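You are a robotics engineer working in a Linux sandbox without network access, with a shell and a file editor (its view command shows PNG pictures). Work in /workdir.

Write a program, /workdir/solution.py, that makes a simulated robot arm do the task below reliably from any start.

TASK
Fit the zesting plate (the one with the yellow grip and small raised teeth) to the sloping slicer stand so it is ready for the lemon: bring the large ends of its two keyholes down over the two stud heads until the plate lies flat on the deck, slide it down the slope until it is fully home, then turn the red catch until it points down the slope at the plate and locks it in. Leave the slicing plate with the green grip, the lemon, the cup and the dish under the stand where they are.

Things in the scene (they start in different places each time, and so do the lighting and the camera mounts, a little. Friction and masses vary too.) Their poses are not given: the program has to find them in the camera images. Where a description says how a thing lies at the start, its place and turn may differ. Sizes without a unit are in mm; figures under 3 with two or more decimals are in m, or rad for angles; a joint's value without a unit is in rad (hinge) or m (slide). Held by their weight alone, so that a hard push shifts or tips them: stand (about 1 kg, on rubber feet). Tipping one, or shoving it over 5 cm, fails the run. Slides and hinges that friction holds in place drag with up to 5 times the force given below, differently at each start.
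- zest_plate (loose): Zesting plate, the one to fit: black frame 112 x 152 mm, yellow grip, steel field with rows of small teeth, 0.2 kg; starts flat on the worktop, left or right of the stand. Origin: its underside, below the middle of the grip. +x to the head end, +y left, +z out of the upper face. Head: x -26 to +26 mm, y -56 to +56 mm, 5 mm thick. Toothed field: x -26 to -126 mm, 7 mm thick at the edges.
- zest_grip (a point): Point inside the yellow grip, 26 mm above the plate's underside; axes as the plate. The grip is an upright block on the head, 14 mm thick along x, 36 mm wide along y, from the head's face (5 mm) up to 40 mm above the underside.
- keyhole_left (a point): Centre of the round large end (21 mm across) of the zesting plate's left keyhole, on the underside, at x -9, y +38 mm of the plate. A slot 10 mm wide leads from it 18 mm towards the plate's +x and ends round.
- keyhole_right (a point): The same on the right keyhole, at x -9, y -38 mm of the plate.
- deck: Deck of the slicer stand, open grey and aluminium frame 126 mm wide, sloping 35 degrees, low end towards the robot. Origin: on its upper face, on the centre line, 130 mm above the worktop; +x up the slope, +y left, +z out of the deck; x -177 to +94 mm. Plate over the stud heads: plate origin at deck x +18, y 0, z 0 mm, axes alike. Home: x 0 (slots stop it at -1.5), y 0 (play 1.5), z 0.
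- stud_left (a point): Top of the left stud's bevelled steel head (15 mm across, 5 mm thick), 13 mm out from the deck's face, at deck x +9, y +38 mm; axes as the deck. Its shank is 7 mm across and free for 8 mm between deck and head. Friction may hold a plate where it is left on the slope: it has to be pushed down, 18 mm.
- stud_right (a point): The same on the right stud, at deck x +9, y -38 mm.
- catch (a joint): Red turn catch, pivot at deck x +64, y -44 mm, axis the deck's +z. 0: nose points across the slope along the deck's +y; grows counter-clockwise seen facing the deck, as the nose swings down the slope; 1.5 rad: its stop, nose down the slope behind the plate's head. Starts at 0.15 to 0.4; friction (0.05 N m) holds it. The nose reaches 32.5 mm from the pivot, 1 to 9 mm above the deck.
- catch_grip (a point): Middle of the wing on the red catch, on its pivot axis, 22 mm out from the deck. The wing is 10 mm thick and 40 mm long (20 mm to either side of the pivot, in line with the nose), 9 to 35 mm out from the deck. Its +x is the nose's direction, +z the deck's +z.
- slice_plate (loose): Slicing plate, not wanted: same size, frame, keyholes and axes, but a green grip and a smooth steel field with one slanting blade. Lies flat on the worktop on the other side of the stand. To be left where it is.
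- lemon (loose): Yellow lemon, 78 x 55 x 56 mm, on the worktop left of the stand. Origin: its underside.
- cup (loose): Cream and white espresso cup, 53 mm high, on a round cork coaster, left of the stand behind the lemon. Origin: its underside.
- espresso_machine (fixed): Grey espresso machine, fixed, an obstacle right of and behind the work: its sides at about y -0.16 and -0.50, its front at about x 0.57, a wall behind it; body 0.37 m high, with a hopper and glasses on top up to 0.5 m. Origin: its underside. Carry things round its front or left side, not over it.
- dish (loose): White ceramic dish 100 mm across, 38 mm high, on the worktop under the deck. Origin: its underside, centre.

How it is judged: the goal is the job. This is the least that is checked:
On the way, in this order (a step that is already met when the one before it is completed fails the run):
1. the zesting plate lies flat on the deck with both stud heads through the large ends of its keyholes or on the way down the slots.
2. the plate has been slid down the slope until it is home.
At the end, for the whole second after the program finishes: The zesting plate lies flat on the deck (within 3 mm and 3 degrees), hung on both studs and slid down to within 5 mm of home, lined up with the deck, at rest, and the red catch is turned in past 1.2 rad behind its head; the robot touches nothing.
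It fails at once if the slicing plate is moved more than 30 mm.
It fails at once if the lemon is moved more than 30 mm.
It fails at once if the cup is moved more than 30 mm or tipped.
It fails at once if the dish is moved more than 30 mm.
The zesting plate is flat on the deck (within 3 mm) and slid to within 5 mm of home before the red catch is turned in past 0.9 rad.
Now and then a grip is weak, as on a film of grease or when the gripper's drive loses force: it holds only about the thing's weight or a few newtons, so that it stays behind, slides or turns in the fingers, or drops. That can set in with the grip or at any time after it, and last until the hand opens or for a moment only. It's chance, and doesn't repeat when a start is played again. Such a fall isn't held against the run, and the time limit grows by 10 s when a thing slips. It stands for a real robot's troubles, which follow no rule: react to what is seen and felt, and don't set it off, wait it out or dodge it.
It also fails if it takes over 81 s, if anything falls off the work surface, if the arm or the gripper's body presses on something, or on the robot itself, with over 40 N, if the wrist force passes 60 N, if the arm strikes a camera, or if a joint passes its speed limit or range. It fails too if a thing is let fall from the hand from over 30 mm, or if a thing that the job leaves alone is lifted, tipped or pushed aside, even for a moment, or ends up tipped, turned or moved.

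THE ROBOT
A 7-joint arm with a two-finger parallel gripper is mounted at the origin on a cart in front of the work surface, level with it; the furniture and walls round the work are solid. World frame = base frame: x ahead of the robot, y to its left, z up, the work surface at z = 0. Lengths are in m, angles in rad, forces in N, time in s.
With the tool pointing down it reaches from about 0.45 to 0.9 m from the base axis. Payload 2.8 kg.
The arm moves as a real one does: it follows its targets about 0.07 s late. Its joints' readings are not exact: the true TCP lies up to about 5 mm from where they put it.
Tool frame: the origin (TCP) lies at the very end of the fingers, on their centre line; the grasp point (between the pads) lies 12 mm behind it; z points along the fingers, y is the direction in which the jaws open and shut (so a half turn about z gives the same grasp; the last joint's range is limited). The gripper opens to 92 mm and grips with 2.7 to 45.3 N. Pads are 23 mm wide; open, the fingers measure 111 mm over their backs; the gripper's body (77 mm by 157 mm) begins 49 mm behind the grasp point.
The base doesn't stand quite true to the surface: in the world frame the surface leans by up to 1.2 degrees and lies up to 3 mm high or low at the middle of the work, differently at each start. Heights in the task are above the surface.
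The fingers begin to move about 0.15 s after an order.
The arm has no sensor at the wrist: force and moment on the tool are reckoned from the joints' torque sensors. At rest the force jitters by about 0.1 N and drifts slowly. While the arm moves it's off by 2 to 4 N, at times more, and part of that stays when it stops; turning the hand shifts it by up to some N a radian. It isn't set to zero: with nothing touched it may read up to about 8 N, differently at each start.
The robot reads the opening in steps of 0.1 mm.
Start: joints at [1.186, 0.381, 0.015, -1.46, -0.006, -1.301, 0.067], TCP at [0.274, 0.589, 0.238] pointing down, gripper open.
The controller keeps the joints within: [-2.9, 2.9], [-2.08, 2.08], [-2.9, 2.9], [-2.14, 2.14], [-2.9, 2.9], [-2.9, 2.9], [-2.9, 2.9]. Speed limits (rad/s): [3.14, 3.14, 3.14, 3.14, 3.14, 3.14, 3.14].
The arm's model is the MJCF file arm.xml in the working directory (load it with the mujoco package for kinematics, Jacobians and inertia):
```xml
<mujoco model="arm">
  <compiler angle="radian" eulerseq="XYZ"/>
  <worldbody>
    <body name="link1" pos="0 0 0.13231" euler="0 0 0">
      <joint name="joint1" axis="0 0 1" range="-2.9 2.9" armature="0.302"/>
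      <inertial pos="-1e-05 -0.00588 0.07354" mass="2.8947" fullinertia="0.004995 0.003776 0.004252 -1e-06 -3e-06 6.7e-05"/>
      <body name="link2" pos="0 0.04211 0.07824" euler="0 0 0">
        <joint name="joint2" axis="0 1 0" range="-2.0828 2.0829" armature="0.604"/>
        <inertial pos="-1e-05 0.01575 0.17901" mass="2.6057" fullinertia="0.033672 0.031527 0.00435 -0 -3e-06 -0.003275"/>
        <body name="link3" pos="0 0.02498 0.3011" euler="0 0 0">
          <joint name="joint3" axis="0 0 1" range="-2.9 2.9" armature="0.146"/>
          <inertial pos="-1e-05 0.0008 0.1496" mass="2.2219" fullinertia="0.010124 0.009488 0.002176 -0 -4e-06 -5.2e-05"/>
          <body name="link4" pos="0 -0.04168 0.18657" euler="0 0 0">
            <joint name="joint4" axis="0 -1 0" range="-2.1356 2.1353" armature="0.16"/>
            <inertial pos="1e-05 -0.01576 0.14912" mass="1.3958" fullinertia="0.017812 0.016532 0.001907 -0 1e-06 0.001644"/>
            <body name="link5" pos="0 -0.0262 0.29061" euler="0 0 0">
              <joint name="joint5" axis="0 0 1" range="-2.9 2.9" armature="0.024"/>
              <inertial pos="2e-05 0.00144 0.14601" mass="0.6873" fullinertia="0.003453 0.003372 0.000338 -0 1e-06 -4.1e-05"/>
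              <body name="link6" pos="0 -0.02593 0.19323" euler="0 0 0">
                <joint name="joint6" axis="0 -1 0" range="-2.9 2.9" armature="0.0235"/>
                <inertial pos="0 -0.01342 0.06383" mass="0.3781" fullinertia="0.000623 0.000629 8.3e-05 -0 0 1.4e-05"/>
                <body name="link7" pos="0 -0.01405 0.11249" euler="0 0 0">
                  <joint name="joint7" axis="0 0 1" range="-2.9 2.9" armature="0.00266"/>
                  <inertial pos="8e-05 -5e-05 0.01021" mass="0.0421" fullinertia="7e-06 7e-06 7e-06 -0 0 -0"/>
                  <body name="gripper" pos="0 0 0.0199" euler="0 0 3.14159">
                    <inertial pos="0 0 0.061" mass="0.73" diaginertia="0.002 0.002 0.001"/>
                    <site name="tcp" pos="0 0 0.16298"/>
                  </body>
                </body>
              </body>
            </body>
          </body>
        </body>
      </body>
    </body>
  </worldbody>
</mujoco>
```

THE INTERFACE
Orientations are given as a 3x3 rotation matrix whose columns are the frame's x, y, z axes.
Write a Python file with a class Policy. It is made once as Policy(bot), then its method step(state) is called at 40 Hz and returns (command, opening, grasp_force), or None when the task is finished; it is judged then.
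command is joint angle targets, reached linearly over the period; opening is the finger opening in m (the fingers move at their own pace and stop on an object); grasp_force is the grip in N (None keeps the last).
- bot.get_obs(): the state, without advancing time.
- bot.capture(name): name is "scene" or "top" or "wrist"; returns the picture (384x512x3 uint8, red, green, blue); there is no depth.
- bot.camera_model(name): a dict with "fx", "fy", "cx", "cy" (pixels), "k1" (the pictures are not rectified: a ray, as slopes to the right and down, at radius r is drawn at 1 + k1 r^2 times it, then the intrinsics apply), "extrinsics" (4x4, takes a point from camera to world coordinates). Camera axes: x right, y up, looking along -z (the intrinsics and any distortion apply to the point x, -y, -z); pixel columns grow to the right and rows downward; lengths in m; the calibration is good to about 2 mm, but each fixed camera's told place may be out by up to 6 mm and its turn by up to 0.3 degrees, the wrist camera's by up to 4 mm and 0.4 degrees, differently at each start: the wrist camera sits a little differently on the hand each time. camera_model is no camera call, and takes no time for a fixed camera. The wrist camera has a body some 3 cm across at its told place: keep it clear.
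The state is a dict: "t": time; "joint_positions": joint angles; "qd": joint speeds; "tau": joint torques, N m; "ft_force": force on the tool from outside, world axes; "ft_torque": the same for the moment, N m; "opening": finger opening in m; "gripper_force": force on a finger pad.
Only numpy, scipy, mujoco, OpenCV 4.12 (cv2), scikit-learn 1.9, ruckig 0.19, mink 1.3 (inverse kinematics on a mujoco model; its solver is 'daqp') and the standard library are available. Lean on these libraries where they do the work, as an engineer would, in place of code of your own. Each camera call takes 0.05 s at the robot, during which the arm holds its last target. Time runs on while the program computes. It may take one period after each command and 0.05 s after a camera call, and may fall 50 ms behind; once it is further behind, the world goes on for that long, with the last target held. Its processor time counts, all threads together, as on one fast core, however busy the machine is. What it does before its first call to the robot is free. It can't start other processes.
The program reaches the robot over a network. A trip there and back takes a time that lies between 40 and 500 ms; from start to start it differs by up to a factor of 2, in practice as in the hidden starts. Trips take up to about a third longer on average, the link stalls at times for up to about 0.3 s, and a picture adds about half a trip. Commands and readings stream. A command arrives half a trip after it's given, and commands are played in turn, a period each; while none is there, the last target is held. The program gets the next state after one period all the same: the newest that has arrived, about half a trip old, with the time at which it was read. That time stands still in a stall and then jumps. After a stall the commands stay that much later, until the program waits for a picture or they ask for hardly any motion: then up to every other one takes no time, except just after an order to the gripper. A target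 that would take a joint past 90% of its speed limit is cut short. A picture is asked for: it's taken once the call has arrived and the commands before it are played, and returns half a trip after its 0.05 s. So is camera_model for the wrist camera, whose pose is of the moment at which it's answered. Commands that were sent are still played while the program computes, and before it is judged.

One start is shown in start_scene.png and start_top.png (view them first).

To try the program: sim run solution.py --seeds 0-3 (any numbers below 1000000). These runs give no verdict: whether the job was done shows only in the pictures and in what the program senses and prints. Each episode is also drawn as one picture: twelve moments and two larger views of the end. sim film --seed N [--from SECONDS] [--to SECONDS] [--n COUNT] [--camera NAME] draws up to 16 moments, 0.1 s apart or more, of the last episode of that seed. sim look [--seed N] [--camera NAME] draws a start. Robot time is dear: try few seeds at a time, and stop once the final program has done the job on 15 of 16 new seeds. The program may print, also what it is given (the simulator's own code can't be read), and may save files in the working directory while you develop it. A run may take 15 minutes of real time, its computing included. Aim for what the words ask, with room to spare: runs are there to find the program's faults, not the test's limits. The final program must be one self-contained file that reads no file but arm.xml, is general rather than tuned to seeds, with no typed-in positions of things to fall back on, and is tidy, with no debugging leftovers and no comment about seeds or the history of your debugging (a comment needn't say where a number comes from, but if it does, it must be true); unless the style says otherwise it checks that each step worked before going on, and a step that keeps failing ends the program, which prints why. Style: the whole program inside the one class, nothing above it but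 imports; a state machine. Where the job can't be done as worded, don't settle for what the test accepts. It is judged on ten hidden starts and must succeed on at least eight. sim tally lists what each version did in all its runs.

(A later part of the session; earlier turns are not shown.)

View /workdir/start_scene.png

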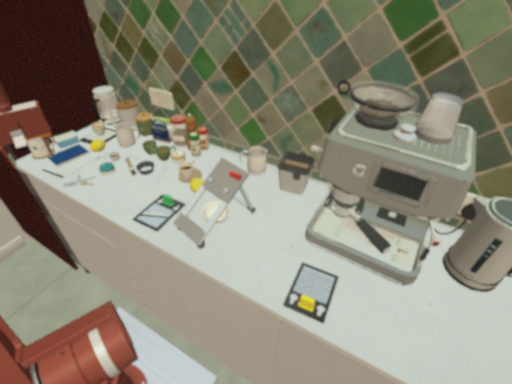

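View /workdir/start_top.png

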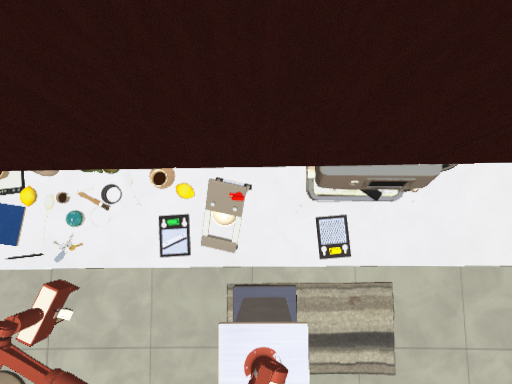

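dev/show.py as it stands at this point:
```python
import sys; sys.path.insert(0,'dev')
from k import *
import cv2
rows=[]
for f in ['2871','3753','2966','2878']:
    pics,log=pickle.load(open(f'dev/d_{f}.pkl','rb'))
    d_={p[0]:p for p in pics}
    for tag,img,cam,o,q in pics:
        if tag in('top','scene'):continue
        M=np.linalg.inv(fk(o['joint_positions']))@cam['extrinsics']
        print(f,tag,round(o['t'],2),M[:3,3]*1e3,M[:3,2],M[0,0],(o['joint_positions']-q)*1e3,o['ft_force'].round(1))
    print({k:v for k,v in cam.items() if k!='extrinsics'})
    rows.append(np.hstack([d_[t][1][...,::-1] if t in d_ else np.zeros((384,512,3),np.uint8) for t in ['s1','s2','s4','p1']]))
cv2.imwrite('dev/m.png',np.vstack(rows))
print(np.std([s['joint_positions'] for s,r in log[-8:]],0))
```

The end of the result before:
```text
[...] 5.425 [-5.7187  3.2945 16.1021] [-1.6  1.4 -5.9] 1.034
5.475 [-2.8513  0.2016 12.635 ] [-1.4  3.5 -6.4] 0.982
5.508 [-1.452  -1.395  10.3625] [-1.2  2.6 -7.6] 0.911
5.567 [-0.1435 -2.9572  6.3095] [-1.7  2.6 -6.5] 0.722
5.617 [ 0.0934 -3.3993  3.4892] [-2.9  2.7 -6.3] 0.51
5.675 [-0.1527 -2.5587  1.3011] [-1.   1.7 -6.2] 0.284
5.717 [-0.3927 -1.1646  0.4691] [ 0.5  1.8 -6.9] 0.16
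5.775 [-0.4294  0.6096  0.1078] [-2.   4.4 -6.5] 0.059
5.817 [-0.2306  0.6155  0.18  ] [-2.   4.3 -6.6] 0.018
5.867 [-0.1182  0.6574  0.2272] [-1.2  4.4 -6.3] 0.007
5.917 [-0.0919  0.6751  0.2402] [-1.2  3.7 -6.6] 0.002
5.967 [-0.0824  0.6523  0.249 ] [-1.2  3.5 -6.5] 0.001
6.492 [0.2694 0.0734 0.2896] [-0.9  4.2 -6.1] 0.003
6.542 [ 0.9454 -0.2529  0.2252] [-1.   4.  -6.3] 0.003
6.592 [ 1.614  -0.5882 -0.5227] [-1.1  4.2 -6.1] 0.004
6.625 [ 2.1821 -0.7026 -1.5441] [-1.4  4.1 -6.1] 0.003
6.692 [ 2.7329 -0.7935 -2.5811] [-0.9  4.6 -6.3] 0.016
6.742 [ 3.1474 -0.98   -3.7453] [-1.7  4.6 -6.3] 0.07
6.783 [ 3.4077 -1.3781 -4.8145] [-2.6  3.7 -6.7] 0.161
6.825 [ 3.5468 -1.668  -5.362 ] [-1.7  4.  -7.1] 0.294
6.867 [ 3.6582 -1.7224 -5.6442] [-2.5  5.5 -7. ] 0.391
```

```bash
cd /workdir; cat > solution.py <<'E'
import itertools

import cv2
import mink
import mujoco
import numpy as np
from ruckig import ControlInterface, InputParameter, OutputParameter, Result, Ruckig
from scipy.interpolate import CubicSpline
from scipy.optimize import least_squares
from scipy.spatial.transform import Rotation


class Policy:
    """Hangs the zesting plate on the slicer stand and locks it with the catch.

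    A state machine: each state_* method is a generator that yields once per control period and
    returns the name of the next state. The fixed cameras give rough poses; the wrist camera makes
    them exact, by fitting edge models. Poses are 4x4 matrices. Lengths are in m, except in the
    edge and shape models, which are written in mm.
    """

    DT = 0.025
    MAX_SETBACKS = 4            # of one state, before the program gives up

    # Arm and gripper
    JOINT_LIMITS = np.array([2.85, 2.03, 2.85, 2.11, 2.85, 2.85, 2.85])
    JOINT_SPEED = np.array([1.1, 1.1, 1.1, 1.1, 1.6, 1.6, 2.0])
    JOINT_ACCEL = np.array([2.0, 2.0, 2.0, 2.0, 4.0, 4.0, 5.0])
    SWIVELS = np.arange(0.3, -1.55, -0.15)      # choices for joint 3, which sets the elbow
    FAST, CARRY, NEAR, CREEP = 0.5, 0.35, 0.08, 0.025       # tool speeds
    WIDE, NARROW = 0.09, 0.036                  # finger openings
    FIRM, LIGHT = 42.0, 10.0                    # grip forces
    BUMP = 14.0                                 # change of force that stops a guarded move
    LEFT, RIGHT = 1, -1                         # side of the plate on which the wrist camera is

    # Stand and plate
    SLOPE, DECK_HEIGHT = np.radians(35), 0.13
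    ENTRY_X, STOP_X = 0.018, -0.0015            # plate on the deck: over the studs, at the slots' end
    PIVOT, CATCH_STOP = (0.064, -0.044), 1.5
    GRIP_THICKNESS, WING_THICKNESS = 0.014, 0.010
    PLATE_CENTRE, PLATE_RADIUS = np.array([-0.05, 0.0, 0.0]), 0.095
    TIP_HEIGHT = 0.013                          # fingertips above the plate's underside or the deck
    HOVER, SEAT = 0.022, 0.001                  # plate above the deck: clear of the studs, let go
    PLAY = 0.002                                # gap at each finger while the plate is pushed home

    # Espresso machine: free space ends here, for things on the right of its left side
    MACHINE_X, MACHINE_Y = 0.56, -0.13
    LANE_X = 0.46                               # the plate's centre is carried along this line

    def __init__(self, bot):
        cv2.setNumThreads(1)
        self.bot = bot
        self.arm = mink.Configuration(mujoco.MjModel.from_xml_path("arm.xml"))
        self.tool_task = mink.FrameTask("tcp", "site", position_cost=1.0, orientation_cost=0.3)
        self.elbow_task = mink.PostureTask(self.arm.model, cost=[0, 0, 0.3, 0, 0, 0, 0])
        self.build_models()

        self.obs = None
        self.q, self.opening, self.force = None, self.WIDE, self.LIGHT      # the command
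        self.lens = self.mount = None           # wrist camera: intrinsics, pose on the hand
        self.deck = self.plate = None           # poses in the world
        self.held = self.held_width = None      # plate in the tool frame, opening while it's held
        self.side = self.pick_swivel = self.deck_swivel = self.catch_swivel = None
        self.catch_angle = None
        self.state = "survey"
        self.setbacks = {}
        self.machine = self.run()

    def step(self, state):
        self.obs = state
        if self.q is None:
            self.q = np.array(state["joint_positions"])
        try:
            next(self.machine)
        except StopIteration:
            return None
        except RuntimeError as error:
            print(f"Gave up in state '{self.state}': {error}")
            return None
        return self.q.copy(), self.opening, self.force

    def run(self):
        while self.state != "done":
            self.state = yield from getattr(self, "state_" + self.state)()

    def setback(self, why, next_state):
        """Counts a failure of the present state and names the state that deals with it."""
        self.setbacks[self.state] = self.setbacks.get(self.state, 0) + 1
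        if self.setbacks[self.state] >= self.MAX_SETBACKS:
            raise RuntimeError(why)
        print(f"{self.obs['t']:.1f} s, {self.state}: {why}; next: {next_state}")
        return next_state

    # ------------------------------------------------------------------ states

    def state_survey(self):
        """Calibrates the wrist camera, and finds stand and plate roughly in the fixed cameras."""
        yield
        if not self.calibrate_wrist():
            return self.setback("the fingers aren't made out in the wrist picture", "survey")
        views = [self.picture("top"), self.picture("scene")]
        self.deck = self.find_stand(views)
        self.plate = self.find_plate(views[:1], [np.eye(4)])
        if self.plate is None:
            self.plate = self.find_plate(views[1:], [np.eye(4)])
        if self.deck is None or self.plate is None:
            return self.setback("the stand or the zesting plate isn't seen", "survey")
        return "inspect_stand"

    def state_inspect_stand(self):
        """Measures the deck: its tilt from afar, then its place from where the hand will work."""
        self.opening = self.WIDE
        overview = self.deck @ self.pose(pitch=0.26) @ self.hand(-0.012, 0, 0.11, self.RIGHT)
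        self.plan_work()
        yield from self.move(overview, self.deck_swivel, self.FAST)
        view = yield from self.look()
        guess, _ = self.search([view], self.deck_edges, self.deck, 0.02, np.radians(range(-6, 7, 2)))
        deck, match = self.fit(view, self.deck_edges, guess, 0.01, 0.03, reach=12)
        if match < 0.5:
            return self.setback("the stand isn't made out in the wrist picture", "inspect_stand")
        self.deck = deck

        self.plan_work()
        yield from self.move(self.deck_view(self.side), self.deck_swivel, self.FAST)
        view = yield from self.look()
        deck, match = self.fit(view, self.deck_edges, self.deck, 0.003, 0.001)
        self.catch_angle = self.find_catch(view, deck)
        if match < 0.5 or self.catch_angle is None:
            return self.setback("the studs and the catch aren't made out", "inspect_stand")
        self.deck = deck
        if self.on_studs(self.plate):
            return "check_home"
        return "inspect_plate"

    def state_inspect_plate(self):
        """Measures the plate from above."""
        self.opening = self.NARROW
        above = self.plate_view()
        yield from self.travel(above, self.pick_swivel)
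        view = yield from self.look()
        guess, _ = self.search([view], self.plate_edges, self.plate, 0.02, np.radians(range(-6, 7, 2)))
        plate, match = self.fit(view, self.plate_edges, guess, 0.01, 0.1, reach=10)
        if match < 0.6:
            return self.setback("the plate isn't made out in the wrist picture", "find_again")
        self.plate = plate
        return "check_home" if self.on_studs(plate) else "grasp"

    def state_grasp(self):
        """Takes the yellow grip by its two broad faces."""
        grasp = self.plate @ self.hand(0, 0, self.TIP_HEIGHT, self.side)
        clear = self.backed(grasp, 0.036)
        yield from self.move(clear, self.pick_swivel, self.CARRY)
        if not (yield from self.move(grasp, self.pick_swivel, self.NEAR, self.bump_guard())):
            yield from self.move(clear, self.pick_swivel, self.NEAR)
            return self.setback("the fingers met something above the grip", "inspect_plate")
        if not (yield from self.grip(self.GRIP_THICKNESS)):
            yield from self.let_go()
            return self.setback("the fingers didn't close on the grip", "inspect_plate")
        self.held_width = self.obs["opening"]
        self.held = np.linalg.inv(self.tool()) @ self.plate
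        self.held[1, 3] = 0.0                   # closing fingers centre the grip
        return "lift"

    def state_lift(self):
        """Raises the plate a little and checks that it came along, unmoved in the fingers."""
        yield from self.move(self.backed(self.fk(self.q), 0.022), self.pick_swivel, self.NEAR)
        if not (yield from self.check_hold()):
            yield from self.let_go()
            return self.setback("the plate slipped as it was lifted", "inspect_plate")
        return "carry"

    def state_carry(self):
        """Brings the plate, level, round the front of the machine, then tilts it over the studs."""
        to_tool = np.linalg.inv(self.held)
        centre = self.apply(self.held, self.PLATE_CENTRE)
        legs = []
        if self.plate[2, 3] < self.DECK_HEIGHT / 2:
            front = self.lane_pose() @ to_tool
            raised = self.fk(self.q)
            shift = self.apply(front, centre) - self.apply(raised, centre)
            raised[:3, 3] += shift * [1, 0, 1]
            legs = [(raised, self.pick_swivel), (front, self.deck_swivel)]
        legs.append((self.deck @ self.pose(self.ENTRY_X, 0, self.HOVER) @ to_tool, self.deck_swivel))
        for goal, swivel in legs:
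            if not (yield from self.move(goal, swivel, self.CARRY, self.grip_changed, centre)):
                return self.setback("the plate slipped on the way", "set_down")
        if not (yield from self.check_hold()):
            return self.setback("the plate has moved in the fingers", "set_down")
        return "lower"

    def state_lower(self):
        """Brings the large ends of the keyholes down over the stud heads."""
        to_tool = np.linalg.inv(self.held)
        hover, seat = (self.deck @ self.pose(self.ENTRY_X, 0, z) @ to_tool
                       for z in (self.HOVER - 0.004, self.SEAT))
        yield from self.move(hover, self.deck_swivel, self.CREEP)
        bumped = self.bump_guard()
        yield from self.move(seat, self.deck_swivel, self.CREEP, bumped)
        view = yield from self.look()
        plate, match = self.fit(view, self.plate_edges, self.tool() @ self.held, 0.002, 0.02)
        if bumped() or match < 0.5 or not self.on_studs(plate):
            if self.obs["opening"] < self.GRIP_THICKNESS / 2:
                return self.setback("the plate fell on the deck", "find_again")
            yield from self.move(self.backed(seat, self.HOVER), self.deck_swivel, self.NEAR)
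            return self.setback("the plate didn't come down flat over the studs", "set_down")
        self.plate = plate
        return "slide"

    def state_slide(self):
        """Loosens the fingers, so that deck and slots guide the plate, and pushes it home."""
        self.opening = self.GRIP_THICKNESS + 2 * self.PLAY
        yield from self.hold(0.5)
        pushed = self.deck @ self.hand(self.STOP_X - self.PLAY, 0, self.TIP_HEIGHT + self.SEAT, self.side)
        yield from self.move(pushed, self.deck_swivel, self.CREEP, self.bump_guard())
        yield from self.hold(0.25)
        self.plate = self.deck @ self.pose(self.STOP_X)
        yield from self.let_go()
        return "check_home"

    def state_check_home(self):
        """Looks whether the plate lies flat and home, and where the catch points."""
        self.opening = self.WIDE
        yield from self.move(self.deck_view(self.RIGHT), self.catch_swivel, self.FAST)
        if not (yield from self.inspect_assembly()):
            return self.setback("the plate isn't made out on the deck", "find_again")
        if self.is_home(self.plate):
            return "turn_catch"
        if self.on_studs(self.plate):
            return self.setback("the plate is short of home", "straddle")
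        return self.setback("the plate isn't on the studs", "inspect_plate")

    def state_straddle(self):
        """Puts the fingers round the grip of a plate that hangs on the studs."""
        self.opening, self.side, self.deck_swivel = self.NARROW, self.RIGHT, self.catch_swivel
        around = self.plate @ self.hand(0, 0, self.TIP_HEIGHT + self.SEAT, self.side)
        yield from self.move(self.backed(around, 0.036), self.deck_swivel, self.CARRY)
        if not (yield from self.move(around, self.deck_swivel, self.NEAR, self.bump_guard())):
            yield from self.let_go()
            return self.setback("the fingers met something above the grip", "check_home")
        return "slide"

    def state_turn_catch(self):
        """Takes the wing on its pivot, turns it to its stop and looks at the result."""
        self.opening = self.NARROW
        start = self.catch_grasp(self.catch_angle)
        yield from self.move(self.backed(start, 0.034), self.catch_swivel, self.CARRY)
        reached = yield from self.move(start, self.catch_swivel, self.NEAR, self.bump_guard())
        if reached and (yield from self.grip(self.WING_THICKNESS)):
            yield from self.move(self.catch_grasp(self.CATCH_STOP), self.catch_swivel, self.CREEP, turn_speed=0.9)
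            yield from self.hold(0.25)
        yield from self.let_go()
        self.opening = self.WIDE
        yield from self.move(self.deck_view(self.RIGHT), self.catch_swivel, self.FAST)
        return "check_locked"

    def state_check_locked(self):
        if not (yield from self.inspect_assembly()):
            return self.setback("plate and catch aren't made out", "check_locked")
        if not self.is_home(self.plate):
            raise RuntimeError("the plate left home while the catch was turned")
        if self.catch_angle < self.CATCH_STOP - 0.12:
            return self.setback(f"the catch is only at {self.catch_angle:.2f} rad", "turn_catch")
        print(f"Plate home, catch at {self.catch_angle:.2f} rad.")
        return "done"

    def state_set_down(self):
        """Puts a plate that is badly held back where it was taken from, to take it afresh."""
        if self.obs["opening"] < self.GRIP_THICKNESS / 2:
            return "find_again"
        raise RuntimeError("todo")
        yield

    def state_find_again(self):
        """Looks for a plate that has fallen, on the worktop and on the deck."""
        raise RuntimeError("todo")
        yield

    # ------------------------------------------------------------------ checks

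    def on_studs(self, plate):
        """Whether the plate lies flat on the deck, with the studs anywhere in its keyholes."""
        rel = np.linalg.inv(self.deck) @ plate
        x, y, z = rel[:3, 3]
        return -0.005 < x < self.ENTRY_X + 0.004 and abs(y) < 0.004 and abs(z) < 0.004 and self.angle(rel) < 0.06

    def is_home(self, plate):
        rel = np.linalg.inv(self.deck) @ plate
        return self.on_studs(plate) and rel[0, 3] < 0.002 and abs(rel[2, 3]) < 0.0025

    def grip_changed(self):
        return abs(self.obs["opening"] - self.held_width) > 0.001

    def bump_guard(self):
        """A test of whether the force on the tool has changed much since now."""
        rest = np.array(self.obs["ft_force"])
        return lambda: np.linalg.norm(self.obs["ft_force"] - rest) > self.BUMP

    def check_hold(self):
        """Measures the plate in the hand; true if it still sits where it was taken."""
        view = yield from self.look()
        plate, match = self.fit(view, self.plate_edges, self.tool() @ self.held, 0.002, 0.02)
        held = np.linalg.inv(self.tool()) @ plate
        change = np.linalg.inv(self.held) @ held
        if self.grip_changed() or match < 0.5 or np.linalg.norm(change[:3, 3]) > 0.004 or self.angle(change) > 0.07:
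            return False
        self.held = held
        return True

    def inspect_assembly(self):
        """Measures deck, plate and catch in one picture; true if all are made out."""
        view = yield from self.look()
        deck, deck_match = self.fit(view, self.bare_deck_edges, self.deck, 0.003, 0.001)
        guess, _ = self.search([view], self.plate_edges, self.plate, 0.024, [0.0])
        plate, plate_match = self.fit(view, self.plate_edges, guess, 0.005, 0.03)
        angle = self.find_catch(view, deck)
        if deck_match < 0.4 or plate_match < 0.5 or angle is None:
            return False
        self.deck, self.plate, self.catch_angle = deck, plate, angle
        return True

    # ------------------------------------------------------------------ planning

    def hand(self, x, y, z, side, turn=0.0):
        """Tool pose in a thing's frame: pointing down its z axis, the jaws along its x axis."""
        return self.pose(x, y, z, yaw=side * np.pi / 2 + turn, roll=np.pi)

    def backed(self, tool, distance):
        return tool @ self.pose(z=-distance)

    def deck_view(self, side):
        return self.deck @ self.hand(0.03, 0, 0.055, side)

    def plate_view(self):
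        view = self.plate @ self.hand(-0.025, 0, 0.085, self.side)
        view[0, 3] -= self.overreach(view)
        return view

    def catch_grasp(self, angle):
        return self.deck @ self.hand(*self.PIVOT, self.TIP_HEIGHT, self.RIGHT, angle)

    def lane_pose(self):
        """The plate level and in line with the stand, just clear above the deck's lower part."""
        yaw = np.arctan2(self.deck[1, 0], self.deck[0, 0])
        ahead = (self.LANE_X - self.deck[0, 3]) / np.cos(yaw)
        height = max((ahead + self.PLATE_RADIUS) * np.tan(self.SLOPE), -0.07) + 0.035
        return self.pose(*self.deck[:3, 3], yaw=yaw) @ self.pose(*([ahead, 0, height] - self.PLATE_CENTRE))

    def overreach(self, tool):
        """How far the gripper's body or the camera reaches into the espresso machine's space."""
        points = self.apply(tool, self.hand_outline)
        return np.max(points[points[:, 1] < self.MACHINE_Y, 0] - self.MACHINE_X, initial=0.0)

    def best_swivel(self, poses, preferred):
        """(cost, swivel, joint 7) for the elbow that reaches all poses best; cost is inf if none does."""
        azimuth = np.arctan2(poses[0][1, 3], poses[0][0, 3])
        q = np.array([azimuth, 0.3, 0, -1.9, 0, -0.7, 0])
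        best = (np.inf, preferred, 0.0)
        for swivel in self.SWIVELS:
            found = [q]
            for pose in poses:
                found.append(self.ik(pose, swivel, found[-1]))
            q = found[1]
            found = np.array(found[1:])
            found[:, 6] += self.wrap(q[6]) - q[6]
            margin = np.min(self.JOINT_LIMITS - np.abs(found))
            cost = abs(swivel - preferred) + 20 * max(0.0, 0.08 - margin)
            if margin > 0 and cost < best[0]:
                best = (cost, swivel, found[0, 6])
        return best

    def plan_work(self):
        """Chooses which way round the hand takes the plate, and the elbow for each phase."""
        catch = [self.deck_view(self.RIGHT), self.catch_grasp(0.0), self.catch_grasp(self.CATCH_STOP)]
        catch_cost, self.catch_swivel, catch_roll = self.best_swivel(catch, -0.7)
        options = []
        for side in (self.RIGHT, self.LEFT):
            grasp = self.plate @ self.hand(0, 0, self.TIP_HEIGHT, side)
            fitting = [self.deck @ self.hand(x, 0, self.TIP_HEIGHT + z, side)
                       for x, z in ((self.ENTRY_X, self.HOVER), (-0.004, 0.045), (-0.004, 0))]
            pick_cost, pick_swivel, pick_roll = self.best_swivel([grasp, self.backed(grasp, 0.07)], -0.3)
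            deck_cost, deck_swivel, deck_roll = self.best_swivel(fitting, self.catch_swivel)
            turning = abs(pick_roll - deck_roll) + abs(deck_roll - catch_roll)
            cost = pick_cost + deck_cost + catch_cost + turning + 300 * self.overreach(grasp)
            options.append((cost, side, pick_swivel, deck_swivel))
        cost, self.side, self.pick_swivel, self.deck_swivel = min(options)
        if cost == np.inf:
            raise RuntimeError("the plate or the stand is out of reach")

    # ------------------------------------------------------------------ motion

    def fk(self, q):
        self.arm.update(q)
        return self.arm.get_transform_frame_to_world("tcp", "site").as_matrix()

    def tool(self):
        return self.fk(self.obs["joint_positions"])

    def ik(self, tool, swivel, q):
        """Joint angles near q for a tool pose and joint 3; the caller checks the joint limits."""
        self.tool_task.set_target(mink.SE3.from_matrix(tool))
        self.elbow_task.set_target(np.array([0, 0, swivel, 0, 0, 0, 0.0]))
        self.arm.update(q)
        for _ in range(40):
            dq = mink.solve_ik(self.arm, [self.tool_task, self.elbow_task], 1.0, "daqp", 1e-6, limits=[])
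            size = np.abs(dq).max()
            self.arm.integrate_inplace(dq * 0.4 / max(size, 0.4), 1.0)
            if size < 2e-3:
                break
        return self.arm.q

    def joint_path(self, goal, swivel, point):
        """Joint angles along a straight path of `point`, a point in the tool frame."""
        start = self.fk(self.q)
        swing = Rotation.align_vectors(goal[:3, 2], start[:3, 2])[0]
        rest = (swing.as_matrix() @ start[:3, :3]).T @ goal[:3, :3]
        shortest = np.arctan2(rest[1, 0], rest[0, 0])
        a, b = self.apply(start, point), self.apply(goal, point)
        for twist in (shortest, shortest - np.copysign(2 * np.pi, shortest)):
            path = [self.q]
            for s in np.linspace(0, 1, 13)[1:]:
                tool = self.delta(np.r_[0, 0, 0, s * swing.as_rotvec()]) @ start @ self.pose(yaw=s * twist)
                tool[:3, 3] = a + s * (b - a) - tool[:3, :3] @ point
                path.append(self.ik(tool, self.q[2] + s * (swivel - self.q[2]), path[-1]))
            arrived = np.allclose(self.fk(path[-1]), goal, atol=1e-3)
            if arrived and np.all(np.abs(path) < self.JOINT_LIMITS + 0.015):
                return np.array(path), np.linalg.norm(b - a)
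        raise RuntimeError("no path within the joint limits")

    def move(self, goal, swivel, speed, guard=None, point=np.zeros(3), turn_speed=np.inf):
        """Moves the tool to goal. Brakes and returns False as soon as guard() is true."""
        path, length = self.joint_path(goal, swivel, point)
        knots = np.linspace(0, 1, len(path))
        spline = CubicSpline(knots, path)
        rates = np.abs(spline(knots, 1)).max(axis=0) + 1e-3
        accel = min(np.min(self.JOINT_ACCEL / rates), 3 * speed / (length + 1e-4))
        profile, now, out = Ruckig(1, self.DT), InputParameter(1), OutputParameter(1)
        now.current_position, now.target_position = [0.0], [1.0]
        now.max_velocity = [min(np.min(np.minimum(self.JOINT_SPEED, turn_speed) / rates), speed / (length + 1e-4))]
        now.max_acceleration, now.max_jerk = [accel], [5 * accel]
        clear, result = True, Result.Working
        while result == Result.Working:
            if clear and guard and guard():
                clear = False
                now.control_interface = ControlInterface.Velocity
                now.max_acceleration, now.max_jerk = [2 * accel], [30 * accel]
            result = profile.update(now, out)
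            out.pass_to_input(now)
            self.q = spline(min(out.new_position[0], 1.0))
            yield
        return clear

    def travel(self, goal, swivel):
        """Takes the empty hand to goal; if that is far off, by way of a point high above the lane."""
        start = self.fk(self.q)
        if np.linalg.norm(goal[:2, 3] - start[:2, 3]) > 0.12:
            via = goal.copy()
            via[:3, 3] = self.LANE_X, (start[1, 3] + 2 * goal[1, 3]) / 3, 0.19
            yield from self.move(via, swivel, self.FAST)
        yield from self.move(goal, swivel, self.FAST)

    def hold(self, seconds):
        for _ in range(round(seconds / self.DT)):
            yield

    def grip(self, thickness):
        """Closes the fingers; true once they press on something of this thickness."""
        yield from self.hold(0.15)
        self.opening, self.force = 0.0, self.FIRM
        widths = []
        for _ in range(round(2.5 / self.DT)):
            yield
            widths.append(self.obs["opening"])
            if len(widths) > 6 and np.ptp(widths[-6:]) < 2e-4 and widths[-1] < thickness + 0.003:
                return widths[-1] > thickness - 0.003
        return False

    def let_go(self):
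        """Opens the fingers and draws them back along their own axis."""
        self.opening, self.force = self.NARROW, self.LIGHT
        yield from self.hold(0.45)
        yield from self.move(self.backed(self.fk(self.q), 0.036), self.q[2], 2 * self.NEAR)

    # ------------------------------------------------------------------ models

    def build_models(self):
        line, arc = self.line, self.arc
        self.bare_deck_edges = np.vstack([      # what a plate on the studs leaves in sight
            line((-21, -63, -2.8), (91, -63, -2.8), 8, 20), line((91, 63, -2.8), (-21, 63, -2.8), 8, 20),
            line((94, -60, -2.8), (94, 60, -2.8), 8, 20),
            arc((9, 38, 9.7), 7.2, 360, 0, 0, 16), arc((9, -38, 9.7), 7.2, 360, 0, 0, 16)])
        self.deck_edges = np.vstack([
            self.bare_deck_edges, line((-24.1, 60, -2.8), (-24.1, -60, -2.8), 0, 20),
            line((-177.9, 60, 2.5), (-177.9, -60, 2.5), 0, 20),
            line((-174, -63, 2.5), (-138, -63, 2.5), 8, 7), line((-138, 63, 2.5), (-174, 63, 2.5), 8, 7)])
        self.plate_edges = np.vstack([
            line((26, -54, 5), (26, 54, 5), 5, 20), line((-126, 54, 5.7), (-126, -54, 5.7), 4.7, 16),
            line((24, 56, 5), (-24, 56, 5), 5, 8), line((-24, -56, 5), (24, -56, 5), 5, 8),
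            line((-28, 56, 5.7), (-124, 56, 5.7), 4.7, 14), line((-124, -56, 5.7), (-28, -56, 5.7), 4.7, 14),
            line((-114, 46.1, 5), (-28, 46.1, 5), 0, 14), line((-28, -46.1, 5), (-114, -46.1, 5), 0, 14),
            line((-116.2, -44, 5), (-116.2, 44, 5), 0, 12), line((-25.85, 44, 5), (-25.85, -44, 5), 0, 18),
            arc((-9, 38, 5), 10.5, 315, 45, 5, 14), arc((-9, -38, 5), 10.5, 315, 45, 5, 14)])
        rim = [(11 * np.cos(a), 11 * np.sin(a)) for a in np.linspace(0, 2 * np.pi, 12, endpoint=False)]
        self.catch_parts = [                    # hub, nose and wing, the nose along +y
            np.array([(x, y, z) for x, y in rim for z in (1, 8)]) / 1000,
            self.box((-5, 5), (0, 32.5), (1, 8.5)), self.box((-4.7, 4.7), (-19.5, 19.5), (9, 34))]
        self.hand_outline = np.vstack([self.box((-39, 39), (-79, 79), (-61,)), self.box((83,), (-27, 3), (-143,))])

    def finger_edges(self, opening):
        """Edges of the red fingers against their pads and the background, in the tool frame."""
        edges = []
        for side in (1, -1):
            pad, tip, root = (side * (opening * 500 + y) for y in (2.83, 6.68, 9.25))
            for a, b, count in (((10.93, pad, -6), (10.93, pad, -38), 12), ((9, pad, -40.05), (-6, pad, -40.05), 10),
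                                ((11.29, tip - side, 0), (11.29, pad + side, 0), 4),
                                ((11.47, root, -40), (11.29, tip, 0), 12)):
                edges.append(self.line(*(a, b)[::side], 0, count))
        return np.vstack(edges)

    @staticmethod
    def edge_samples(points, tangents, depth):
        """Per sample: a point on the upper rim, one on the lower rim, and one further along the edge.

        Seen from above, an edge has its darker side on the left.
        """
        return np.stack([points, points - [0, 0, depth], points + tangents], axis=1) / 1000

    def line(self, a, b, depth, count):
        points = np.linspace(a, b, 2 * count + 1)[1::2]
        along = np.subtract(b, a)
        return self.edge_samples(points, along / np.linalg.norm(along), depth)

    def arc(self, centre, radius, start, stop, depth, count):
        a = np.radians(np.linspace(start, stop, 2 * count + 1)[1::2])
        outward = np.column_stack([np.cos(a), np.sin(a), 0 * a])
        return self.edge_samples(centre + radius * outward, np.cross([0, 0, np.sign(stop - start)], outward), depth)

    @staticmethod
    def box(xs, ys, zs):
        return np.array(list(itertools.product(xs, ys, zs))) / 1000

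    # ------------------------------------------------------------------ vision

    def picture(self, name):
        """A view: the camera's model, its picture, and a mask of the pixels that are of no use."""
        rgb = self.bot.capture(name).astype(np.float32)
        self.obs = self.bot.get_obs()
        if name == "wrist":
            view = dict(self.lens, extrinsics=self.tool() @ self.mount)
        else:
            view = dict(self.bot.camera_model(name))
        view.update(rgb=rgb, grey=rgb[..., 1].copy(), hidden=np.zeros(rgb.shape[:2], np.uint8))
        return view

    def look(self):
        """Lets the arm come to rest and takes a wrist picture, with the hand masked."""
        yield from self.hold(0.45)
        view = self.picture("wrist")
        half = self.obs["opening"] * 500
        parts = [self.box((-40, 40), (-80, 80), (-60,))]
        for side in (1, -1):
            parts.append(self.box((-13, 13), side * (half + np.array([-2, 11])), (2, -62)))
            parts.append(self.box((-15, 15), side * (half + np.array([5, 55])), (-48, -62)))
        view["hidden"] = self.silhouette(view, self.tool(), parts)
        return view

    def calibrate_wrist(self):
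        """Corrects the camera's told place on the hand from where it sees the fingers."""
        self.lens = self.bot.camera_model("wrist")
        self.obs = self.bot.get_obs()
        self.mount = np.linalg.inv(self.tool()) @ self.lens["extrinsics"]
        view = self.picture("wrist")
        tool, edges = self.tool(), self.finger_edges(self.obs["opening"])
        not_red = 150 * np.minimum(view["grey"] / (view["rgb"][..., 0] + 1), 0.85)
        seen, _ = self.fit(dict(view, grey=not_red), edges, tool, 0.003, 0.001, reach=20, mask_colours=False)
        seen, match = self.fit(view, edges, seen, 0.003, 0.001, reach=3, mask_colours=False)
        self.mount = np.linalg.inv(seen) @ view["extrinsics"]
        return match > 0.6

    @staticmethod
    def red(view):
        r, g, b = np.moveaxis(view["rgb"], 2, 0)
        return (r > 60) & (r > 1.8 * g) & (r > 1.8 * b)

    @staticmethod
    def yellow(view):
        r, g, b = np.moveaxis(view["rgb"], 2, 0)
        return (r > 60) & (g > 0.6 * r) & (g < 1.15 * r) & (b < 0.5 * g)

    def spots(self, view, mask, plane, height):
        """Where the mask's blobs lie within the arm's reach, if they are `height` above a plane."""
        _, _, stats, centres = cv2.connectedComponentsWithStats(mask.astype(np.uint8))
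        lens = np.array([[view["fx"], 0, view["cx"]], [0, view["fy"], view["cy"]], [0, 0, 1]])
        eye = np.linalg.inv(plane) @ view["extrinsics"]
        for centre in centres[1:][stats[1:, cv2.CC_STAT_AREA] >= 5]:
            x, y = cv2.undistortPoints(centre[None, None], lens, np.array([view["k1"], 0, 0, 0]))[0, 0]
            ray = eye[:3, :3] @ [x, -y, -1]
            spot = eye[:3, 3] + ray * (height - eye[2, 3]) / ray[2]
            world = self.apply(plane, spot)
            if world[0] > 0.3 and np.linalg.norm(world[:2]) < 0.85:
                yield spot

    def find_stand(self, views):
        """The deck's rough pose: the red spot round which its outline is seen best."""
        catch = self.apply(self.pose(pitch=-self.SLOPE), np.array([*self.PIVOT, 0.018]))
        found = [(None, 0.25)]
        for view in views:
            for x, y, _ in self.spots(view, self.red(view), np.eye(4), self.DECK_HEIGHT + catch[2]):
                guess = self.pose(x - catch[0], y - catch[1], self.DECK_HEIGHT, pitch=-self.SLOPE)
                found.append(self.search(views, self.deck_edges, guess, 0.024, np.radians(range(-30, 31, 3)), 0.006))
        return max(found, key=lambda f: f[1])[0]

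    def find_plate(self, views, planes):
        """The plate's rough pose on one of the planes: the yellow spot with a black frame round it."""
        found = [(None, 0.45)]
        for view, plane in itertools.product(views, planes):
            for x, y, _ in self.spots(view, self.yellow(view), plane, 0.028):
                found.append(self.search([view], self.plate_edges, plane @ self.pose(x, y), 0.008,
                                         np.radians(range(0, 360, 4)), axes=plane))
        return max(found, key=lambda f: f[1])[0]

    def find_catch(self, view, deck):
        """The catch's angle: the one at which its silhouette covers the red pixels best."""
        pivot = deck @ self.pose(*self.PIVOT)
        near = self.silhouette(view, pivot, [self.box((-38, 38), (-38, 38), (0, 38))]) > view["hidden"]
        red = self.red(view) & near
        angles = np.arange(0.0, 1.7, 0.02)
        overlaps = []
        for angle in angles:
            shape = self.silhouette(view, pivot @ self.pose(yaw=angle), self.catch_parts) > view["hidden"]
            overlaps.append(np.count_nonzero(shape & red) / max(np.count_nonzero(shape | red), 1))
        best = np.array(overlaps) > max(overlaps) - 0.015
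        return angles[best].mean() if max(overlaps) > 0.6 else None

    def search(self, views, edges, guess, span, yaws, step=0.004, axes=np.eye(4)):
        """Tries shifts and turns of guess in the xy plane of `axes`: (pose, contrast across its edges)."""
        points = edges[::3, 0]
        across = np.cross(edges[::3, 2] - points, [0, 0, step * 1000])
        probes = np.vstack([points + across, points - across])
        grid = np.arange(-span, span + step / 2, step)
        shifts = np.array([x * axes[:3, 0] + y * axes[:3, 1] for x in grid for y in grid])
        turned = np.array([self.delta(np.r_[0, 0, 0, yaw * axes[:3, 2]]) @ guess for yaw in yaws])
        turned[:, :3, 3] = guess[:3, 3]
        world = np.array([self.apply(pose, probes) for pose in turned])[:, None] + shifts[:, None]
        score = 0.0
        for view in views:
            shade = self.sample(np.log(view["grey"] + 20), self.project(view, world))
            light, dark = np.split(shade, 2, axis=-1)
            score = score + np.tanh((light - dark) / 0.4).mean(axis=-1) / len(views)
        turn, shift = np.unravel_index(score.argmax(), score.shape)
        return self.pose(*shifts[shift]) @ turned[turn], score.max()

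    def fit(self, view, edges, guess, shift_spread, tilt_spread, reach=8, mask_colours=True):
        """Fits an edge model to a view: (pose, share of the edge in sight that was found in place).

        The spreads say how far the pose is expected to be from guess; reach is that in pixels.
        """
        hidden = view["hidden"]
        if mask_colours:
            hidden = cv2.dilate(hidden | self.red(view) | self.yellow(view), np.ones((5, 5), np.uint8))
        spread = np.array([shift_spread] * 3 + [tilt_spread] * 2 + [max(tilt_spread, 0.01)])
        x = np.zeros(6)
        for radius in (reach, reach, reach / 2, 3, 2):
            points, pixels, normals, in_sight = self.trace(view, hidden, edges, guess @ self.delta(x * spread), radius)

            def residuals(x):
                drawn = self.project(view, self.apply(guess @ self.delta(x * spread), points))
                return np.r_[np.sum((drawn - pixels) * normals, axis=1), x]

            def loss(z, scale=(radius / 5) ** 2):
                """Cauchy loss on the edges, plain squares on the departure from guess."""
                rho = np.array([scale * np.log1p(z / scale), 1 / (1 + z / scale), 0 * z])
                rho[0, -6:], rho[1, -6:] = z[-6:], 1
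                return rho

            result = least_squares(residuals, x, loss=loss, max_nfev=10)
            x = result.x
        return guess @ self.delta(x * spread), np.sum(np.abs(result.fun[:-6]) < 0.8) / max(in_sight, 30)

    def trace(self, view, hidden, edges, pose, radius):
        """Seeks the strongest dark-to-light step across each edge sample, within radius pixels."""
        drawn = self.project(view, self.apply(pose, edges))
        along = drawn[:, 2] - drawn[:, 0]
        along /= np.linalg.norm(along, axis=1, keepdims=True)
        normals = along[:, ::-1] * [-1, 1]
        rows = np.arange(len(edges))
        rim = (np.sum((drawn[:, 1] - drawn[:, 0]) * normals, axis=1) > 0).astype(int)     # the outer one
        centres = drawn[rows, rim]
        offsets = np.arange(-radius - 1, radius + 1.1, 0.25)
        scan = centres[:, None] + offsets[:, None] * normals[:, None]
        shade = np.mean([self.sample(view["grey"], scan + k * along[:, None]) for k in (-1, 0, 1)], axis=0)
        rise, offsets = shade[:, 6:] - shade[:, :-6], offsets[3:-3]
        peak = np.argmax(rise * (1 - 0.5 * (offsets / radius) ** 2), axis=1)
        strength = rise[rows, peak]
        weights = np.maximum(rise - 0.6 * strength[:, None], 0) * (np.abs(offsets - offsets[peak, None]) < 1.3)
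        pixels = centres + normals * (weights @ offsets / (weights.sum(axis=1) + 1e-9))[:, None]
        in_frame = np.all((centres > 3) & (centres < np.array(hidden.shape[::-1]) - 4), axis=1)
        in_sight = in_frame & (self.sample(hidden, centres[None])[0] == 0)
        found = in_sight & (strength > 8) & (peak > 0) & (peak < len(offsets) - 1)
        return edges[rows, rim][found], pixels[found], normals[found], in_sight.sum()

    def silhouette(self, view, pose, parts):
        mask = np.zeros_like(view["hidden"])
        for part in parts:
            corners = np.round(16 * self.project(view, self.apply(pose, part))).astype(np.int32)
            cv2.fillConvexPoly(mask, cv2.convexHull(corners), 1, shift=4)
        return mask

    @staticmethod
    def project(view, points):
        eye = view["extrinsics"]
        local = (points - eye[:3, 3]) @ eye[:3, :3]
        x, y = -local[..., 0] / local[..., 2], local[..., 1] / local[..., 2]
        stretch = 1 + view["k1"] * (x * x + y * y)
        return np.stack([view["cx"] + view["fx"] * stretch * x, view["cy"] + view["fy"] * stretch * y], axis=-1)

    @staticmethod
    def sample(image, pixels):
        grid = pixels.reshape(-1, pixels.shape[-2], 2).astype(np.float32)
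        return cv2.remap(image, grid, None, cv2.INTER_LINEAR, borderMode=cv2.BORDER_REPLICATE).reshape(pixels.shape[:-1])

    # ------------------------------------------------------------------ geometry

    @staticmethod
    def pose(x=0.0, y=0.0, z=0.0, yaw=0.0, pitch=0.0, roll=0.0):
        pose = np.eye(4)
        pose[:3, :3] = Rotation.from_euler("ZYX", [yaw, pitch, roll]).as_matrix()
        pose[:3, 3] = x, y, z
        return pose

    @staticmethod
    def delta(x):
        """Pose from a shift and a rotation vector."""
        pose = np.eye(4)
        pose[:3, :3], pose[:3, 3] = cv2.Rodrigues(x[3:])[0], x[:3]
        return pose

    @staticmethod
    def apply(pose, points):
        return points @ pose[:3, :3].T + pose[:3, 3]

    @staticmethod
    def angle(pose):
        return Rotation.from_matrix(pose[:3, :3]).magnitude()

    @staticmethod
    def wrap(angle):
        return (angle + np.pi) % (2 * np.pi) - np.pi
E
cat > dev/wrap.py <<'E'


class Policy(Policy):
    def __init__(s, bot):
        super().__init__(bot); s.log=[]; s.views=[]; s.fits=[]; s.last=None
        np.set_printoptions(precision=2,suppress=True,linewidth=200)
    def fmt(s,T): return f"{T[:3,3]*1e3} {np.degrees(Rotation.from_matrix(T[:3,:3]).as_euler('ZYX'))}"
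    def picture(s,name):
        v=super().picture(name); s.views.append((name,s.state,s.obs,v)); return v
    def fit(s,view,edges,guess,*a,**k):
        T,m=super().fit(view,edges,guess,*a,**k)
        n='plate' if edges is s.plate_edges else 'deck' if edges is s.deck_edges else 'bare' if edges is s.bare_deck_edges else 'hand'
        s.fits.append((len(s.views)-1,n,edges,T,m))
        x=''
        if n=='plate' and s.state in('lower','check_home','check_locked'): x=' rel '+s.fmt(np.linalg.inv(s.deck)@T)
        if n=='deck' or s.state=='inspect_plate': x=' abs '+s.fmt(T)
        s.out.append(f"   {n} m={m:.2f} d {s.fmt(np.linalg.inv(guess)@T)}{x}")
        return T,m
    out=[]
    def find_catch(s,*a):
        r=super().find_catch(*a); s.out.append(f'   catch {r}'); return r
    def step(s,st):
        try: r=super().step(st)
        except Exception:
            import traceback; traceback.print_exc(); print(traceback.format_exc()); r=None
        s.log.append((st,r,s.state))
        if s.state!=s.last: s.out.append(f"{s.obs['t']:.1f} {s.state}"); s.last=s.state
        if r is None:
            import pickle,os
            f='dev/r_%d'%abs(s.views[1][3]['extrinsics'][0,3]*1e6)
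            pickle.dump(dict(log=s.log,fits=s.fits,views=[(n,a,o,{k:(x.astype(np.uint8) if k=='rgb' else x) for k,x in v.items() if k!='grey'}) for n,a,o,v in s.views]),open(f+'.pkl','wb'))
            open(f+'.txt','w').write('\n'.join(s.out)+'\n')
            print(f,'side',s.side,np.array([s.pick_swivel,s.deck_swivel,s.catch_swivel])); print(*[l for l in s.out if 'rel' in l][-3:],sep='\n')
        return r
E
cat > dev/off.py <<'E'
import sys,pickle,time;sys.path.insert(0,'.')
from solution import *
np.set_printoptions(precision=2,suppress=True,linewidth=200)
fmt=lambda T:f"{T[:3,3]*1e3} {np.degrees(Rotation.from_matrix(T[:3,:3]).as_euler('ZYX'))}"
for f in ['2871','3753','2966','2878']:
    V={x[0]:x for x in pickle.load(open(f'dev/d_{f}.pkl','rb'))[0]}
    class B:
        w='w0'
        def capture(s,n):return V[s.w if n=='wrist' else n][1]
        def camera_model(s,n):return V[s.w if n=='wrist' else n][2]
        def get_obs(s):return V[s.w][3]
    def go(g):
        try:
            while 1:next(g)
        except StopIteration as e:return e.value
    b=B();p=Policy(b);p.obs=b.get_obs();t=time.time();print(p.calibrate_wrist(),fmt(p.mount),time.time()-t)
    vs=[p.picture('top'),p.picture('scene')]
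    sr=p.search
    def S(*a,**k):
        r=sr(*a,**k);print('  ',round(r[1],2),end='');return r
    p.search=S
    t=time.time();p.deck=p.find_stand(vs);print(fmt(p.deck),time.time()-t)
    t=time.time();p.plate=p.find_plate(vs[:1],[np.eye(4)]);print(fmt(p.plate),time.time()-t);print(fmt(p.find_plate(vs[1:],[np.eye(4)])))
    t=time.time();p.plan_work();print(p.side,p.pick_swivel,p.deck_swivel,p.catch_swivel,time.time()-t)
    b.w='s1';v=go(p.look());t=time.time();g,_=p.search([v],p.deck_edges,p.deck,.02,np.radians(range(-6,7,2)));D,m=p.fit(v,p.deck_edges,g,.01,.03,reach=12);print(fmt(D),m,p.find_catch(v,D),time.time()-t)
    for w in('s2','s4'):
        if w in V:
            b.w=w;v=go(p.look());D2,m=p.fit(v,p.deck_edges,D,.003,.001);print(w,fmt(D2),m,p.find_catch(v,D2))
    b.w='p1';v=go(p.look());g,_=p.search([v],p.plate_edges,p.plate,.02,np.radians(range(-6,7,2)));P,m=p.fit(v,p.plate_edges,g,.01,.1,reach=10);print(fmt(P),m);print()
E
OMP_NUM_THREADS=1 python dev/off.py
```

```text
True [  70.2   -12.61 -142.26] [ 90.24  -0.04 164.92] 0.04047536849975586
   0.14   0.43   0.14   0.43   0.18[620.32 149.51 130.  ] [-12. -35.   0.] 0.05930685997009277
   0.15   0.98   0.09[ 455.15 -288.01    0.  ] [12.  0.  0.] 0.05383443832397461
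   0.06   0.81[ 448.12 -289.68    0.  ] [12.  0.  0.]
-1 -0.3 -0.75 -0.75 0.03636503219604492
   0.57[614.5  154.25 134.42] [-14.15 -34.43   1.12] 0.8952380952380953 0.29000000000000004 0.03930473327636719
s2 [614.65 152.75 134.68] [-14.19 -34.43   1.15] 0.7333333333333333 None
s4 [615.64 153.84 135.08] [-14.16 -34.43   1.13] 0.9666666666666667 0.3
   0.9[ 454.71 -283.86   -0.25] [12.54  0.06  0.47] 1.0

True [  69.59   -8.62 -142.7 ] [ 90.22  -0.04 164.92] 0.03515434265136719
   0.43   0.14   0.43   0.14[632.94  72.09 130.  ] [ 12. -35.  -0.] 0.04732704162597656
   0.17   0.95   0.09[448.97 376.     0.  ] [-4.  0.  0.] 0.033698081970214844
   0.06   0.61[453.75 363.52   0.  ] [-8.  0.  0.]
-1 -0.3 -0.75 -0.75 0.03464674949645996
   0.54[636.13  72.3  129.9 ] [ 13.   -33.99   0.27] 0.8148148148148148 0.28 0.04280996322631836
s2 [636.03  71.09 130.1 ] [ 12.87 -33.99   0.34] 0.6379310344827587 None
s4 [636.67  71.68 129.85] [ 12.96 -33.99   0.29] 0.8947368421052632 0.27
   0.89[448.55 372.18   2.58] [-5.49  1.31 -0.07] 1.0

True [  70.93  -12.35 -143.81] [ 89.8   -0.05 164.91] 0.04190397262573242
   0.33   0.15   0.15   0.15   0.19   0.32   0.15[662.56  76.9  130.  ] [-12. -35.   0.] 0.07484579086303711
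   0.15   0.98[ 422.68 -297.21    0.  ] [156.   0.   0.] 0.025886058807373047
   0.09   0.85[ 408.56 -294.03    0.  ] [156.   0.   0.]
-1 -0.3 -0.75 -0.75 0.03535890579223633
   0.51[656.85  81.28 131.21] [-12.07 -35.22   1.45] 0.79 0.22 0.03997349739074707
s2 [656.09  79.97 131.74] [-12.09 -35.22   1.46] 0.5483870967741935 None
s4 [656.39  80.18 131.09] [-12.15 -35.22   1.49] 0.9142857142857143 0.19999999999999998
   0.88[ 421.37 -298.03   -5.1 ] [157.43   0.01  -1.4 ] 1.0

True [  67.81  -11.55 -141.66] [ 90.15  -0.04 164.92] 0.04072904586791992
   0.14   0.5   0.17   0.51[556.51  45.75 130.  ] [  3. -35.   0.] 0.04410243034362793
   0.13   0.93   0.14[ 486.35 -287.97    0.  ] [-96.   0.   0.] 0.03589773178100586
   0.09   0.85[ 479.41 -283.28    0.  ] [-96.   0.   0.]
-1 -0.3 -1.4999999999999998 -1.3499999999999999 0.03990602493286133
   0.48[557.12  53.05 127.26] [  2.22 -35.95   0.86] 0.8160919540229885 0.33 0.04485321044921875
s4 [558.09  52.37 127.33] [  2.22 -35.96   0.86] 0.9714285714285714 0.31000000000000005
   0.85[ 490.51 -278.04   -6.08] [-95.19   1.02   1.37] 1.0
```

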